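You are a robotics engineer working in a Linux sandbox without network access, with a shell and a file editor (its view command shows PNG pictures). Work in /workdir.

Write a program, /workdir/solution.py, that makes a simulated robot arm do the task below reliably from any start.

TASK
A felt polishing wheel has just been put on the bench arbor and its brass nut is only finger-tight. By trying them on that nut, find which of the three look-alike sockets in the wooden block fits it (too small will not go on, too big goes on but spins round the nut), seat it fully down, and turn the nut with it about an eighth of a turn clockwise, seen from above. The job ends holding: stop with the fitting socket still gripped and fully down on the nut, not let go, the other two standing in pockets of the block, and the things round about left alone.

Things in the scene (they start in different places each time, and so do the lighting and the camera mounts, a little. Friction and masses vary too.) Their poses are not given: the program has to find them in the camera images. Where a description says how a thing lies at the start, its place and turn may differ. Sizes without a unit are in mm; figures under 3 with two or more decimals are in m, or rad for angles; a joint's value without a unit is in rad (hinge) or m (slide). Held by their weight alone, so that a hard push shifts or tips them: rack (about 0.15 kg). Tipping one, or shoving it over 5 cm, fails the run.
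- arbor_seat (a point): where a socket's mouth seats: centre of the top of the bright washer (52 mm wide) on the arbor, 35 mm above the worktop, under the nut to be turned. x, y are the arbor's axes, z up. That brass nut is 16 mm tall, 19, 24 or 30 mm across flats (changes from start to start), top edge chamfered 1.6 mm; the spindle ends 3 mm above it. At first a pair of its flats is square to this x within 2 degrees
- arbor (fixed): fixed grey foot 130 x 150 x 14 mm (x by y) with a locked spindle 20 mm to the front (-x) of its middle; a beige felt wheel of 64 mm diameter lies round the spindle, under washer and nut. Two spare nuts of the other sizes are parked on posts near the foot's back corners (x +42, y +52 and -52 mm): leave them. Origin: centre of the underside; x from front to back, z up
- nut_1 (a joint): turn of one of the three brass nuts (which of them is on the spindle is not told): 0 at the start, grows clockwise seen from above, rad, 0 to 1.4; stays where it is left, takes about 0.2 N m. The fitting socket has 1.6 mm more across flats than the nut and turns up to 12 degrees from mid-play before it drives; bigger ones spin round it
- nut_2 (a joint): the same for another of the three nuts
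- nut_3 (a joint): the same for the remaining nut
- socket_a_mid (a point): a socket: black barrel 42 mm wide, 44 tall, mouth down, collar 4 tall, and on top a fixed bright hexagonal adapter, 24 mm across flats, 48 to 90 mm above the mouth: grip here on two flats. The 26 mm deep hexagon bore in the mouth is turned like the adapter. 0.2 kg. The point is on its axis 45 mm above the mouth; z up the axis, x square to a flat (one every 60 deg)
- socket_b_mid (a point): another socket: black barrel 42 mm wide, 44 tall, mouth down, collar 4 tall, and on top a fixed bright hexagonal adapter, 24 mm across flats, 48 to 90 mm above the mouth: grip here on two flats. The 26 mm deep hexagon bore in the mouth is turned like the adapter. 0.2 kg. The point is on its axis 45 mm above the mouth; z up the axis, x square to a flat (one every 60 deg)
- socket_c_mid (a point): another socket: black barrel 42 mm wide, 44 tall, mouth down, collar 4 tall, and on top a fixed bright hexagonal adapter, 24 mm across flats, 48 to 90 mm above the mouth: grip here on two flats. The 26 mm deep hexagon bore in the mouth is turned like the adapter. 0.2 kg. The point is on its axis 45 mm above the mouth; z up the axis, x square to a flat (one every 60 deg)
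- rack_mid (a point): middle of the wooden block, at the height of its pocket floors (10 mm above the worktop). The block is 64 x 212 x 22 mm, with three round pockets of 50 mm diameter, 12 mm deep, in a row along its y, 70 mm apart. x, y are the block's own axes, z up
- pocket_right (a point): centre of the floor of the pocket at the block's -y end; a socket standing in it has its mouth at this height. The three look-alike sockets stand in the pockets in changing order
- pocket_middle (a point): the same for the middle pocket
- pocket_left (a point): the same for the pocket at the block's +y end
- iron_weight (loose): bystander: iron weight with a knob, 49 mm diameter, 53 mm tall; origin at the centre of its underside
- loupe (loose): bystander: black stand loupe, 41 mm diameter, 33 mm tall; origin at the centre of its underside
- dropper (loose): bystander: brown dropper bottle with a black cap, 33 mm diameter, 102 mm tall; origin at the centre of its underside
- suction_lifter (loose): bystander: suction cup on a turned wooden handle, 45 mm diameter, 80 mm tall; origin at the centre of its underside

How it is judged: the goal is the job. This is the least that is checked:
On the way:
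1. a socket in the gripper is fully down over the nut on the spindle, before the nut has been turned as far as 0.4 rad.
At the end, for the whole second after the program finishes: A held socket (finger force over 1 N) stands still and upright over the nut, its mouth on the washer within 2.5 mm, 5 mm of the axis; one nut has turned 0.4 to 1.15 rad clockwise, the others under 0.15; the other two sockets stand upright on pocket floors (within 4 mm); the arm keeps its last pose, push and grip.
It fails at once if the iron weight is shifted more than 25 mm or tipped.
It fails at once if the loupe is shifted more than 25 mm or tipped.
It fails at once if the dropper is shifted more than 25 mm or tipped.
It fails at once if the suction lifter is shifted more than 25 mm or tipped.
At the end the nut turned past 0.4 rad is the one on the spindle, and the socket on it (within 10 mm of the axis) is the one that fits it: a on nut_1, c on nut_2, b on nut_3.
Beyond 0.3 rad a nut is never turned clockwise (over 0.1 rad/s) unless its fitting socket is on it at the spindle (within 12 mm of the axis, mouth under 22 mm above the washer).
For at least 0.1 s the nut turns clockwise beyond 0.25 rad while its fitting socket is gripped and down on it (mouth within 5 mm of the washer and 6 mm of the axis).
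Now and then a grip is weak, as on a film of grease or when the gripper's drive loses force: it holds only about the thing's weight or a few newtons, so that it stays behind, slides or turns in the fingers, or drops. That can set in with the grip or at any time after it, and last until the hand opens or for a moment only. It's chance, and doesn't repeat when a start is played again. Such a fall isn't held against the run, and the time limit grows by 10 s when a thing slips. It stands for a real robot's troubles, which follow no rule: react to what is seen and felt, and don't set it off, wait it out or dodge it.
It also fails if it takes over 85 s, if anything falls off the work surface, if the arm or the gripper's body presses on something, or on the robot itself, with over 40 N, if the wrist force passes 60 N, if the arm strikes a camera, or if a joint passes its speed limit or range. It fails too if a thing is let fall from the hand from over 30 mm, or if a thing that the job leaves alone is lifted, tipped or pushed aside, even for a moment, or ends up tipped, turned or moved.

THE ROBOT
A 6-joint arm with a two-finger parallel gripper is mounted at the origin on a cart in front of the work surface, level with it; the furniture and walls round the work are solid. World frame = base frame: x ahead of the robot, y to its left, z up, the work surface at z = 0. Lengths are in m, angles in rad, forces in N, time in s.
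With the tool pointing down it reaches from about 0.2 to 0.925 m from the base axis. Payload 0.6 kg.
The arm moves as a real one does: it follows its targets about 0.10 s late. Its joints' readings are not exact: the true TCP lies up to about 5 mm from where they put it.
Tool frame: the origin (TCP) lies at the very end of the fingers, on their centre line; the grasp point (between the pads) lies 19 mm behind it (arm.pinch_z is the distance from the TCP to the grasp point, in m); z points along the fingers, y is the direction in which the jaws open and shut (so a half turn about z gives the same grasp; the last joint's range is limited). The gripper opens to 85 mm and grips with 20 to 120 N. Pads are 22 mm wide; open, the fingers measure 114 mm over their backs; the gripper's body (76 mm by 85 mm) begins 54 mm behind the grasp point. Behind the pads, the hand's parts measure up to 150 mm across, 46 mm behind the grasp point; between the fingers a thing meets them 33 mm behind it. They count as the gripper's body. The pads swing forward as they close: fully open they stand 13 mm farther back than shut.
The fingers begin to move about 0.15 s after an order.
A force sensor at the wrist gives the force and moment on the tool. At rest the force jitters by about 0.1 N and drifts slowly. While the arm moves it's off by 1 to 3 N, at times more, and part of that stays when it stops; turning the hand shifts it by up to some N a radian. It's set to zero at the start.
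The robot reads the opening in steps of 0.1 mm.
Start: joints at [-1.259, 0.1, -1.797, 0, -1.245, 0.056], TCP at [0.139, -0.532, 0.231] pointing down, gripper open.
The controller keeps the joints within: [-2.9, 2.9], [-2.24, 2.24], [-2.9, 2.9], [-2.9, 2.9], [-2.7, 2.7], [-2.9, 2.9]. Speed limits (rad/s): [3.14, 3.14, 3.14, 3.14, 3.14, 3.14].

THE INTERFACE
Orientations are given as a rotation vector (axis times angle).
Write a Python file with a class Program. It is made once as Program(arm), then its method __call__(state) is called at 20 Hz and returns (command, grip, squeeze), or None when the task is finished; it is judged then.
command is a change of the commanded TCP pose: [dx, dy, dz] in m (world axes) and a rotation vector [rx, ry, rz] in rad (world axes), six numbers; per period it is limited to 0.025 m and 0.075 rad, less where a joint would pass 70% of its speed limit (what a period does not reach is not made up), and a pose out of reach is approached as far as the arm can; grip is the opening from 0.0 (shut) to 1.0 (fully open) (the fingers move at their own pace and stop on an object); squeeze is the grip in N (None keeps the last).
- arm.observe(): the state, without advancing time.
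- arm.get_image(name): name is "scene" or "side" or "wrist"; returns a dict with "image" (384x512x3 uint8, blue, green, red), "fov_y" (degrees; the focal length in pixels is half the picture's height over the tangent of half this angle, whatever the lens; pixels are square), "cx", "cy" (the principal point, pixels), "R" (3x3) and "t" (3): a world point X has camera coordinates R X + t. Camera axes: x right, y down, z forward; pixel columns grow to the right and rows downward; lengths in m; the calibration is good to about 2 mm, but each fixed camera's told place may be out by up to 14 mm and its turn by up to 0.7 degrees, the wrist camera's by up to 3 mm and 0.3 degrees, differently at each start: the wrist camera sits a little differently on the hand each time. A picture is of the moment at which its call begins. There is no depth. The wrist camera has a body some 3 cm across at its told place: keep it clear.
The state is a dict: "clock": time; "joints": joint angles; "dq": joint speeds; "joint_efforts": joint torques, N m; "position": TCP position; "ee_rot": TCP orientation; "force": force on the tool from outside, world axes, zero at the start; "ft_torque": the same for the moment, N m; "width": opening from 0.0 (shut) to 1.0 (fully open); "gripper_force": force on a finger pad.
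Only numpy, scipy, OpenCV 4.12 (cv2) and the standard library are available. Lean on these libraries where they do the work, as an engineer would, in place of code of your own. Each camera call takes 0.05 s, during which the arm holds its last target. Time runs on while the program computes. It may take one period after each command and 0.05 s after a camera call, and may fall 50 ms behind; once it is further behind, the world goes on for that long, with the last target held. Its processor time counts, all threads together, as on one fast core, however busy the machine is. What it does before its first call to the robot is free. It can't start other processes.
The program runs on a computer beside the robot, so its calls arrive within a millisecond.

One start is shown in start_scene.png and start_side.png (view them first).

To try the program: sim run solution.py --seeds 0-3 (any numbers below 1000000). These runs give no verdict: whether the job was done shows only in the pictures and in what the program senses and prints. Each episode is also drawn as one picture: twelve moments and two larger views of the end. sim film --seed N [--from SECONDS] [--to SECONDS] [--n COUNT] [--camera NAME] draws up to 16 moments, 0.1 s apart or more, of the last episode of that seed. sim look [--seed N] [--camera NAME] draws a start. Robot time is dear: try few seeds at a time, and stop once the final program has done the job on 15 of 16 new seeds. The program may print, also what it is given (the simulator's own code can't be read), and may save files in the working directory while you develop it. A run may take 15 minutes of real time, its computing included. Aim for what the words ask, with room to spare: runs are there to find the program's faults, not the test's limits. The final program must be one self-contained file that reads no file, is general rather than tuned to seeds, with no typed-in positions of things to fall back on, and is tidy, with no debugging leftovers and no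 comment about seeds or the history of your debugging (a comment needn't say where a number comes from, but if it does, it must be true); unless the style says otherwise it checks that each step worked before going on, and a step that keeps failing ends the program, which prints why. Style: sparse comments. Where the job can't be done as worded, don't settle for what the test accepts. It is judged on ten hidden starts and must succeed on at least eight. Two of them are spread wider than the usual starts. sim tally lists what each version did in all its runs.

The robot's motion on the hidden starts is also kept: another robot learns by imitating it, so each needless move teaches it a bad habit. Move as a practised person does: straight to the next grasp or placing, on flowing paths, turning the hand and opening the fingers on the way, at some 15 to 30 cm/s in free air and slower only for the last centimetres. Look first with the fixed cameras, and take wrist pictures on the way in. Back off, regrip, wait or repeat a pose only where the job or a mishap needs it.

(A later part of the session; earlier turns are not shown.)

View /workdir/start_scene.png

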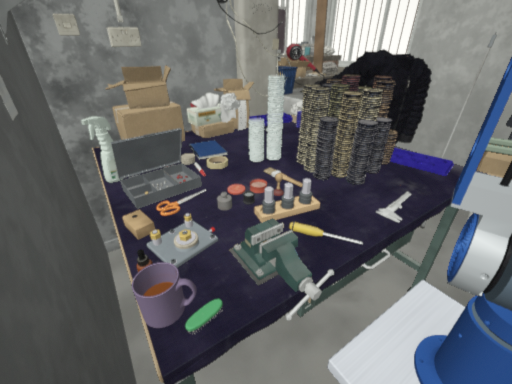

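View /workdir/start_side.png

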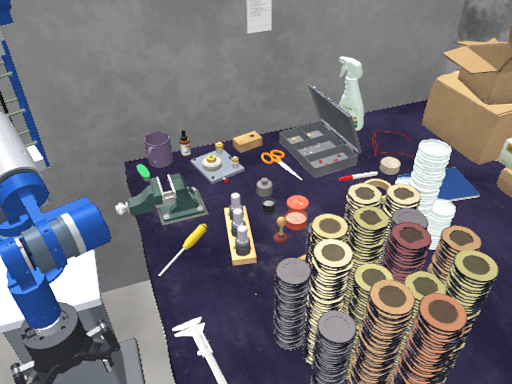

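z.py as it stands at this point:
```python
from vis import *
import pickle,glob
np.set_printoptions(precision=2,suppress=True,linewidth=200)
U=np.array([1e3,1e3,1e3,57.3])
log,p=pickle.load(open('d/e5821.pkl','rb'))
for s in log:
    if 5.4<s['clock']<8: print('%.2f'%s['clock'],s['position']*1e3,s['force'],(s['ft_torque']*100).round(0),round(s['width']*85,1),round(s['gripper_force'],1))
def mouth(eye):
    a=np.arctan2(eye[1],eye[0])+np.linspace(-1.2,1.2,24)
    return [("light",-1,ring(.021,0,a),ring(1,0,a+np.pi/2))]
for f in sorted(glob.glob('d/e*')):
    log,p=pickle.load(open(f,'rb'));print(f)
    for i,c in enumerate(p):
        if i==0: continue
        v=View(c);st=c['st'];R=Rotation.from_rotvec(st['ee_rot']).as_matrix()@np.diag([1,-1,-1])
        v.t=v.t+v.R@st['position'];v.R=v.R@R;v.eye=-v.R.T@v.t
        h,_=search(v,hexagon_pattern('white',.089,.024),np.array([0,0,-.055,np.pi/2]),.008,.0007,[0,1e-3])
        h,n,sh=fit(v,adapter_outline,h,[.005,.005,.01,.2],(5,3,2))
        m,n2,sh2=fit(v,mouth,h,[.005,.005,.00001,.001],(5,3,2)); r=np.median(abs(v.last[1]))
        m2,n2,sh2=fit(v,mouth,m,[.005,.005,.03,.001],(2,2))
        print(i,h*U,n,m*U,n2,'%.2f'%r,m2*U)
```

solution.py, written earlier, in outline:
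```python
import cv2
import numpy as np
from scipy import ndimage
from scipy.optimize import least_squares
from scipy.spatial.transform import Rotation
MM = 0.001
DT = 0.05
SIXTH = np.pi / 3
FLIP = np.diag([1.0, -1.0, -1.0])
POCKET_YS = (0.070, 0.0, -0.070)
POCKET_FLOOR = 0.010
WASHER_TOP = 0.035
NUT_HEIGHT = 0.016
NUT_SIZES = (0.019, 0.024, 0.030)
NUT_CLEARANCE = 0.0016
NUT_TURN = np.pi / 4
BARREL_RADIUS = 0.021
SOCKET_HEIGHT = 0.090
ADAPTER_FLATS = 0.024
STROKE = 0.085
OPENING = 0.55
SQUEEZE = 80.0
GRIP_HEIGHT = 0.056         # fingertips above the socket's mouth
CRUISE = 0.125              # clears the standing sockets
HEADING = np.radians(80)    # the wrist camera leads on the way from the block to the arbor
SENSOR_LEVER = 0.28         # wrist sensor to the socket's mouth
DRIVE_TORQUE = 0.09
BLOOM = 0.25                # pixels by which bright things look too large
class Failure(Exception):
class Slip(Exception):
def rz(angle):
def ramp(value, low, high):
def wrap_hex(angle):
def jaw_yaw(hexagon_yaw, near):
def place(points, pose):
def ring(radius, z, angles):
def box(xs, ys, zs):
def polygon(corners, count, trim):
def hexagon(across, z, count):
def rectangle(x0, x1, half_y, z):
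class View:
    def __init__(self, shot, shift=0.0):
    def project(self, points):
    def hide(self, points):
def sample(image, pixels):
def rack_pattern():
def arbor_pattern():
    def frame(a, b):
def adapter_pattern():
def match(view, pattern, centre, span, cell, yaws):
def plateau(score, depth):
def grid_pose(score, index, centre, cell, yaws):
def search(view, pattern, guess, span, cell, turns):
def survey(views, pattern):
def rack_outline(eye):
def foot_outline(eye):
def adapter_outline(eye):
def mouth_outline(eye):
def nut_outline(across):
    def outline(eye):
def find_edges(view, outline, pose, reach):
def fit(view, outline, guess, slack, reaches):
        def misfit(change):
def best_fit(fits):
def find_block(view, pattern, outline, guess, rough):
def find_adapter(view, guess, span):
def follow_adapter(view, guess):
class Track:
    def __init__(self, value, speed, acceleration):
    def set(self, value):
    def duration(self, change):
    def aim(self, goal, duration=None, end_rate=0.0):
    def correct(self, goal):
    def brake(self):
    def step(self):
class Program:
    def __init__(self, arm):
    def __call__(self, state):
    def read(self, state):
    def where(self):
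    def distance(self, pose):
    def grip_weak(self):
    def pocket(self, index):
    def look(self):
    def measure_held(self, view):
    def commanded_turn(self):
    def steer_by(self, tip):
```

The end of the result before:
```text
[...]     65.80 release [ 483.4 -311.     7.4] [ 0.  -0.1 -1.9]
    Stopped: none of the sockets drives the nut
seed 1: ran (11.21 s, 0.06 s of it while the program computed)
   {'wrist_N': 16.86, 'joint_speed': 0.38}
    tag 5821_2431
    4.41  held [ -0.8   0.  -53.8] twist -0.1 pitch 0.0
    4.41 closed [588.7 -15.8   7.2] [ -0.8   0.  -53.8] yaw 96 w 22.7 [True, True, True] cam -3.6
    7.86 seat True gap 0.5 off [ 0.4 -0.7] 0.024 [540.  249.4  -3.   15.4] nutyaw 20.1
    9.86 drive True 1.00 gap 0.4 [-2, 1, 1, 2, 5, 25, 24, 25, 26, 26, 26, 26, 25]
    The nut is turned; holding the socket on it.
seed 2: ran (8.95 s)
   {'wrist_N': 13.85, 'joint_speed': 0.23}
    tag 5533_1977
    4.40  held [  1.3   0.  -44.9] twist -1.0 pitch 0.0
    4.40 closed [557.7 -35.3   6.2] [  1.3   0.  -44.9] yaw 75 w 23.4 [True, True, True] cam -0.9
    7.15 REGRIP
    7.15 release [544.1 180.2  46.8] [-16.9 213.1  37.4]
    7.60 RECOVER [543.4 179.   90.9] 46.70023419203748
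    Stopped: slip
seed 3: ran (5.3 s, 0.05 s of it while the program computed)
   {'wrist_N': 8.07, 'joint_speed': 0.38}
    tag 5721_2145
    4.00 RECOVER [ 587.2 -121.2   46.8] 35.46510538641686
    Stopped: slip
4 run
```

```bash
cd /workdir; cat > z.py <<'E'
from solution import *
import pickle,glob
np.set_printoptions(precision=1,suppress=True,linewidth=200)
U=np.array([1e3,1e3,1e3,57.3])
def crop(c,P,h=50,k=4):
    u=View(c).project(np.array(P)).astype(int); im=cv2.copyMakeBorder(c['image'],h,h,h,h,0)
    return cv2.resize(im[u[1]:u[1]+2*h,u[0]:u[0]+2*h],(400,400),interpolation=cv2.INTER_CUBIC)
r=[]
p=pickle.load(open('d/r5533_1977.pkl','rb'))[1]; r.append([crop(c,[.557,-.035,.09]) for c in p[2:5]]+[crop(p[6],[.544,.18,.04],30)])
p=pickle.load(open('d/r5721_2145.pkl','rb'))[1]; print(len(p)); r.append([crop(c,[.587,-.121,.09]) for c in p[2:4]]+[cv2.resize(p[2]['image'],(400,400))])
p=pickle.load(open('d/r4869_1273.pkl','rb'))[1]; r[-1].append(crop(p[6],[.585,.132,.04],30))
cv2.imwrite('t.png',np.vstack([np.hstack(x) for x in r]))
E
python3 z.py
```

View /workdir/t.png

```text
Traceback (most recent call last):
  File "/workdir/z.py", line 9, in <module>
    p=pickle.load(open('d/r5533_1977.pkl','rb'))[1]; r.append([crop(c,[.557,-.035,.09]) for c in p[2:5]]+[crop(p[6],[.544,.18,.04],30)])
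                                                                                                          ~~~~^^^^^^^^^^^^^^^^^^^^^^^^
  File "/workdir/z.py", line 7, in crop
    return cv2.resize(im[u[1]:u[1]+2*h,u[0]:u[0]+2*h],(400,400),interpolation=cv2.INTER_CUBIC)
           ~~~~~~~~~~^^^^^^^^^^^^^^^^^^^^^^^^^^^^^^^^^^^^^^^^^^^^^^^^^^^^^^^^^^^^^^^^^^^^^^^^^
cv2.error: OpenCV(4.12.0) /io/opencv/modules/imgproc/src/resize.cpp:4208: error: (-215:Assertion failed) !ssize.empty() in function 'resize'
```

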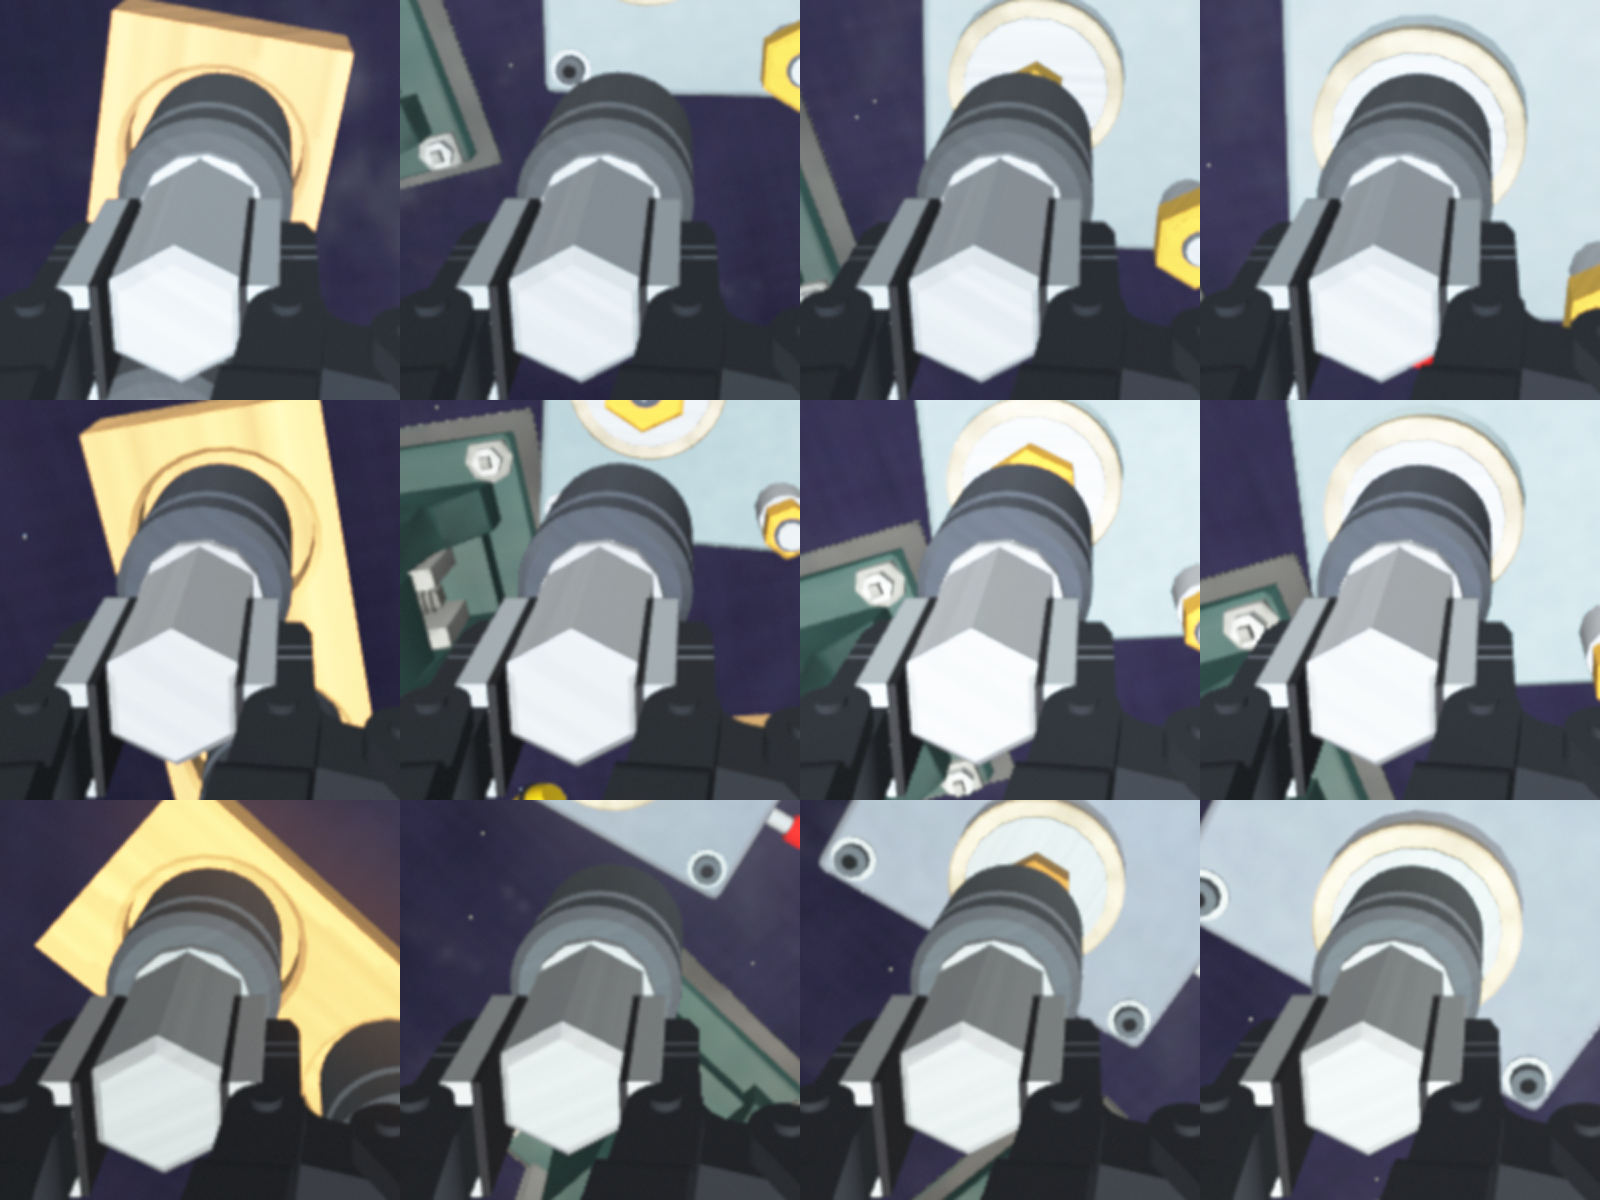

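```bash
cd /workdir; rm t.png; sed -i 's/crop(p\[6\],\[.544/crop(p[7],[.544/; s/^p=pickle.load(open(.d\/r5533_1977.pkl.,.rb.))\[1\]; /&print([(round(c["st"]["clock"],2),(c["st"]["position"]*1e3).round()) for c in p]); /' z.py; python3 z.py
```

```text
[(0.0, array([ 139., -532.,  231.])), (0.0, array([ 139., -532.,  231.])), (2.55, array([496., -92., 180.])), (2.75, array([516., -66., 177.])), (2.95, array([534., -48., 174.])), (3.15, array([547., -38., 172.])), (4.4, array([557., -37.,  51.])), (4.7, array([554., -36.,  60.])), (5.75, array([546., 130., 173.])), (6.3, array([544., 181., 141.])), (7.15, array([544., 179.,  91.])), (7.6, array([543., 179.,  91.]))]
Traceback (most recent call last):
  File "/workdir/z.py", line 9, in <module>
    p=pickle.load(open('d/r5533_1977.pkl','rb'))[1]; print([(round(c["st"]["clock"],2),(c["st"]["position"]*1e3).round()) for c in p]); r.append([crop(c,[.557,-.035,.09]) for c in p[2:5]]+[crop(p[7],[.544,.18,.04],30)])
                                                                                                                                                                                             ~~~~^^^^^^^^^^^^^^^^^^^^^^^^
  File "/workdir/z.py", line 7, in crop
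    return cv2.resize(im[u[1]:u[1]+2*h,u[0]:u[0]+2*h],(400,400),interpolation=cv2.INTER_CUBIC)
           ~~~~~~~~~~^^^^^^^^^^^^^^^^^^^^^^^^^^^^^^^^^^^^^^^^^^^^^^^^^^^^^^^^^^^^^^^^^^^^^^^^^
cv2.error: OpenCV(4.12.0) /io/opencv/modules/imgproc/src/resize.cpp:4208: error: (-215:Assertion failed) !ssize.empty() in function 'resize'
```

```bash
cd /workdir; cat > z.py <<'E'
from solution import *
import pickle,glob
def crop(c,P,h=50,k=4):
    u=View(c).project(np.array(P))
    return cv2.resize(cv2.getRectSubPix(c['image'],(2*h,2*h),tuple(map(float,u.round()))),(384,384),interpolation=cv2.INTER_CUBIC)
r=[]
p=pickle.load(open('d/r5533_1977.pkl','rb'))[1]; r.append([p[2]['image'],p[3]['image'],p[4]['image']]); r.append([crop(c,[.557,-.035,.09]) for c in p[3:6]]+[crop(p[8],[.544,.18,.04],30)])
p=pickle.load(open('d/r5721_2145.pkl','rb'))[1]; print(len(p)); r.append([crop(c,[.587,-.121,.09]) for c in p[-3:]])
p=pickle.load(open('d/r4869_1273.pkl','rb'))[1]; r[-1].append(crop([c for c in p if c['st']['position'][1]>0][0],[.585,.132,.04],30))
cv2.imwrite('t.png',np.vstack([np.hstack(x) for x in r]))
E
python3 z.py
```

View /workdir/t.png

```text
4
```

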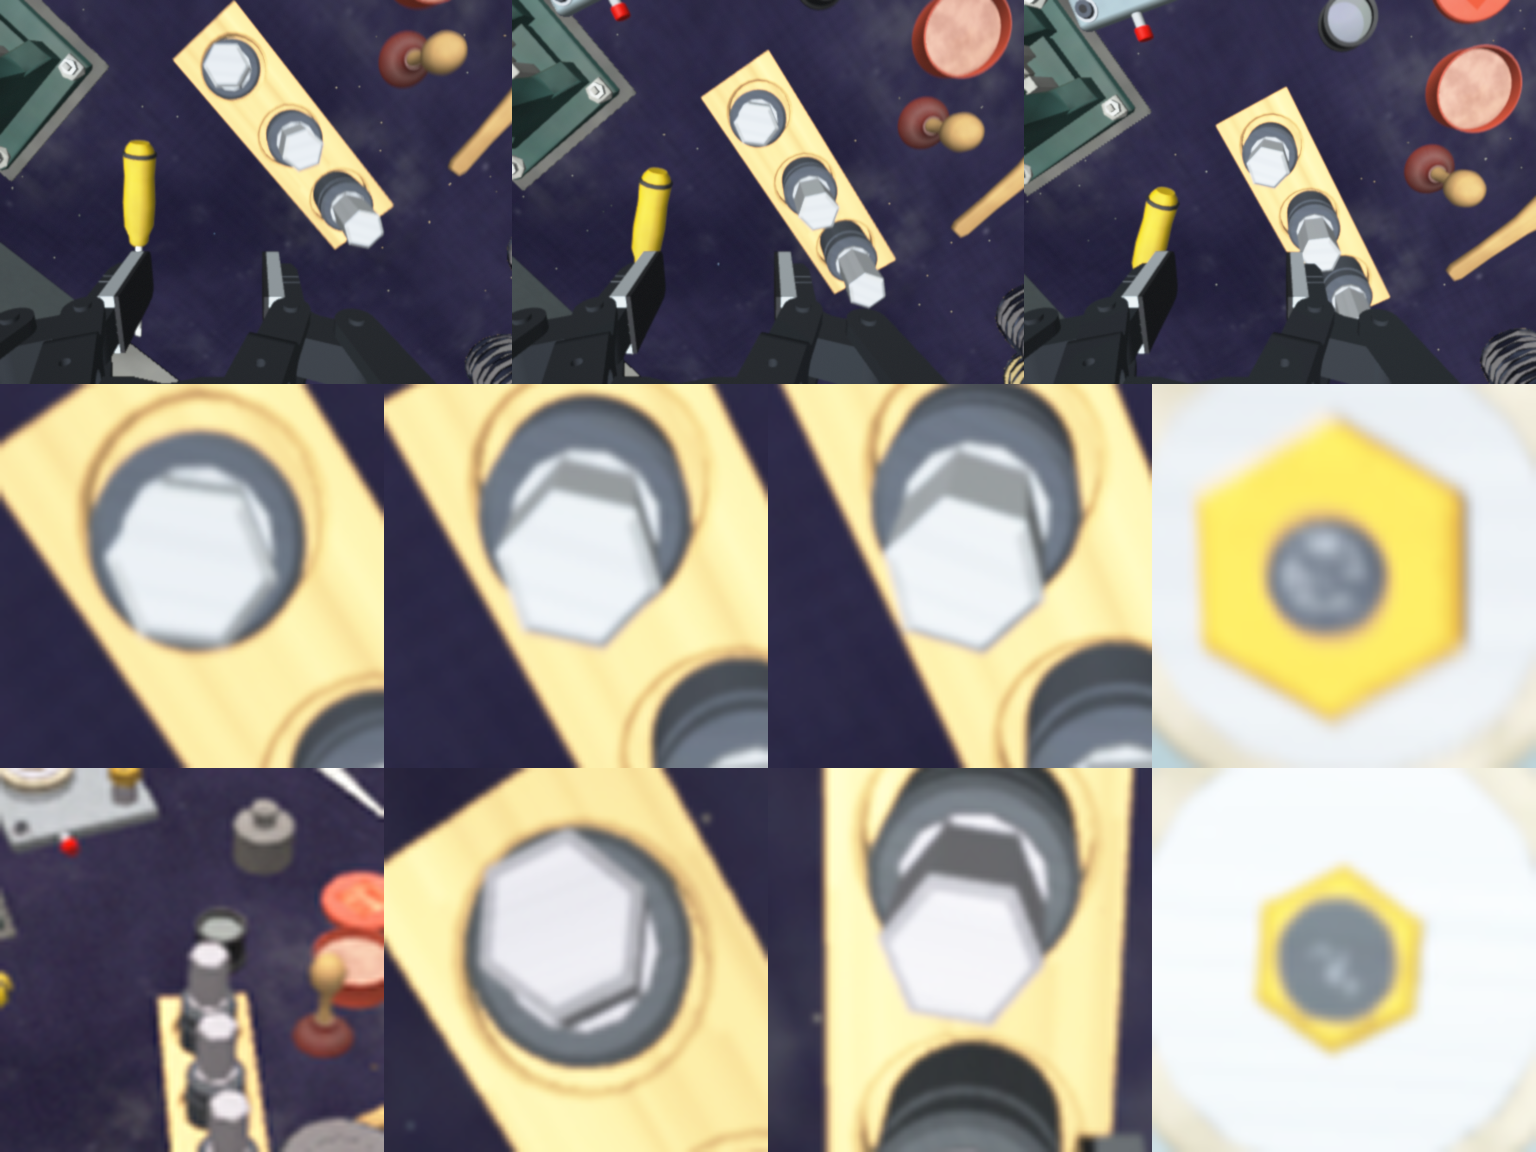

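```bash
cd /workdir; cat > z.py <<'E'
from solution import *
import pickle,glob
np.set_printoptions(precision=1,suppress=True,linewidth=200)
U=np.array([1e3,1e3,1e3,57.3])
ims=[]
for f,a,sz in (('d/r4869_1273.pkl',[.585,.132,-.002,-.293],.019),('d/r5821_2431.pkl',[.54,.2494,-.003,.269],.024),('d/r5533_1977.pkl',[.544,.18,-.002,-.25],.03)):
  log,p=pickle.load(open(f,'rb'))
  for c in p[2:]:
    P=c['st']['position']
    if P[2]>.165 and np.linalg.norm(P[:2]-a[:2])<.09:
        v=View(c); A=find_block(v,arbor_pattern(),foot_outline,np.array(a),False)
        o=[]
        for m in('yellow','nb'):
            v.maps['nb']=1-v.maps['white']
            ol=lambda e:(m,)+nut_outline(sz)(e)[1:]
            n,k=fit(v,ol,A,(.002,.002,1e-4,.3),(3,2));o+=[(n-A)*U,k]
        print(round(c['st']['clock'],1),A*U,*o)
        u=v.project(place([0,0,.04],A)).round();im=cv2.resize(cv2.getRectSubPix(c['image'],(61,61),tuple(map(float,u))),None,fx=6,fy=6,interpolation=cv2.INTER_CUBIC)
        for q in v.project(place(nut_outline(sz)((v.eye-A[:3])@rz(A[3]))[2],A)): cv2.circle(im,tuple(((q-u+30.5)*6).astype(int)),1,(255,0,0),-1)
        ims.append(im)
cv2.imwrite('t.png',np.vstack([np.hstack(ims[:4]),np.hstack(ims[-4:])]))
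log,p=pickle.load(open('d/r5821_2431.pkl','rb'))
for s in log:
    if 7.8<s['clock']<9.2:
        R=Rotation.from_rotvec(s['ee_rot']).as_matrix();print('%.2f %.1f %.1f'%(s['clock'],np.degrees(np.arctan2(R[1,0],R[0,0])),s['cmd'][3]*57.3),s['force'],s['ft_torque']*100)
E
python3 z.py
```

View /workdir/t.png

```text
5.3 [584.2 131.8  -2.2 -16.8] [ 0.4 -0.2 -0.   2.9] 34 [ 0.4 -0.2 -0.   3.2] 34
15.5 [584.2 132.   -2.  -16.8] [ 0.1 -0.3 -0.  -4.9] 35 [ 0.2 -0.2 -0.   3.6] 34
26.1 [584.2 131.8  -2.  -16.7] [ 0.4 -0.  -0.   1. ] 34 [ 0.4 -0.1 -0.   1.1] 35
37.4 [584.2 132.   -2.  -16.8] [ 0.1 -0.1 -0.  -7.5] 31 [ 0.3 -0.2 -0.   1.1] 32
47.8 [584.3 131.9  -2.  -16.7] [ 0.2 -0.2 -0.   1.4] 33 [ 0.3 -0.2 -0.   1.3] 33
58.8 [584.2 131.9  -2.  -16.7] [ 0.2  0.  -0.  -8.7] 33 [ 0.2 -0.2 -0.   0.7] 34
5.8 [536.7 248.3  -2.8  15.3] [ 0.1  0.1 -0.   4.8] 29 [ 0.1  0.2 -0.   4.4] 33
5.8 [543.3 181.8  -3.  -14.3] [-0.4 -0.5 -0.  -3.5] 34 [-0.3 -0.6 -0.  -3.6] 33
7.81 110.4 110.4 [-7.2  0.9 14.7] [-88.6  93.8   3.5]
7.86 110.4 110.3 [-8.   0.3 15.5] [-97.2 112.    3.8]
7.96 110.4 109.9 [-8.3  0.3 14.9] [-96.5 118.1   3.3]
8.01 110.4 109.4 [-6.   1.9  6.4] [-70.   57.7   4. ]
8.06 110.2 108.6 [-5.3  2.9  5.9] [-61.9  32.9   7.4]
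8.11 109.7 107.7 [-4.3  2.8  5.3] [-53.2  21.1   7.4]
8.16 109.1 106.6 [-3.6  3.2  4.9] [-45.1  19.    7.7]
8.21 108.3 105.3 [-4.2  4.1  4.3] [-40.6  16.3   7.2]
8.26 107.4 103.9 [-4.4  3.5  5. ] [-35.8  15.3   8.6]
8.31 106.2 102.3 [-4.6  4.6  5.5] [-29.7  13.7   8.2]
8.36 104.9 100.6 [-4.2  4.1  5. ] [-25.9  10.6   8.8]
8.41 103.5 98.8 [-3.   3.5  5.8] [-40.4  10.1   9.6]
8.46 101.9 96.9 [-3.8  2.6  5.7] [-66.1  21.9  10.1]
8.51 100.2 94.9 [-4.1  2.3  6. ] [-66.9  32.1  11.4]
8.56 98.3 92.8 [-4.9  3.   6.1] [-66.6  40.6  11.2]
8.61 96.4 90.7 [-4.8  3.3  6. ] [-71.3  44.9  15.3]
8.66 94.5 88.5 [-5.   3.2  5.5] [-60.8  35.8  31.7]
8.71 92.4 86.3 [-3.8  3.   5.2] [-54.6  28.2  30.9]
8.76 90.3 84.1 [-3.1  3.4  5.6] [-51.7  30.3  31.9]
8.81 88.1 81.8 [-3.2  3.3  5.7] [-48.6  31.8  31.2]
8.86 85.9 79.6 [-3.9  2.9  6.3] [-45.7  32.4  30.7]
8.91 83.7 77.3 [-4.8  3.6  4.6] [-44.4  34.   31.9]
8.96 81.4 75.1 [-4.3  4.4  5.6] [-41.4  35.4  32. ]
9.01 79.2 72.9 [-4.1  4.3  4.7] [-38.5  36.7  31.9]
9.06 77.0 70.8 [-2.5  4.1  5.1] [-35.1  36.8  32.1]
9.11 74.8 68.7 [-3.7  4.2  5.9] [-32.3  39.6  33.1]
9.16 72.6 66.7 [-3.5  5.1  6.3] [-29.1  40.   32.7]
```

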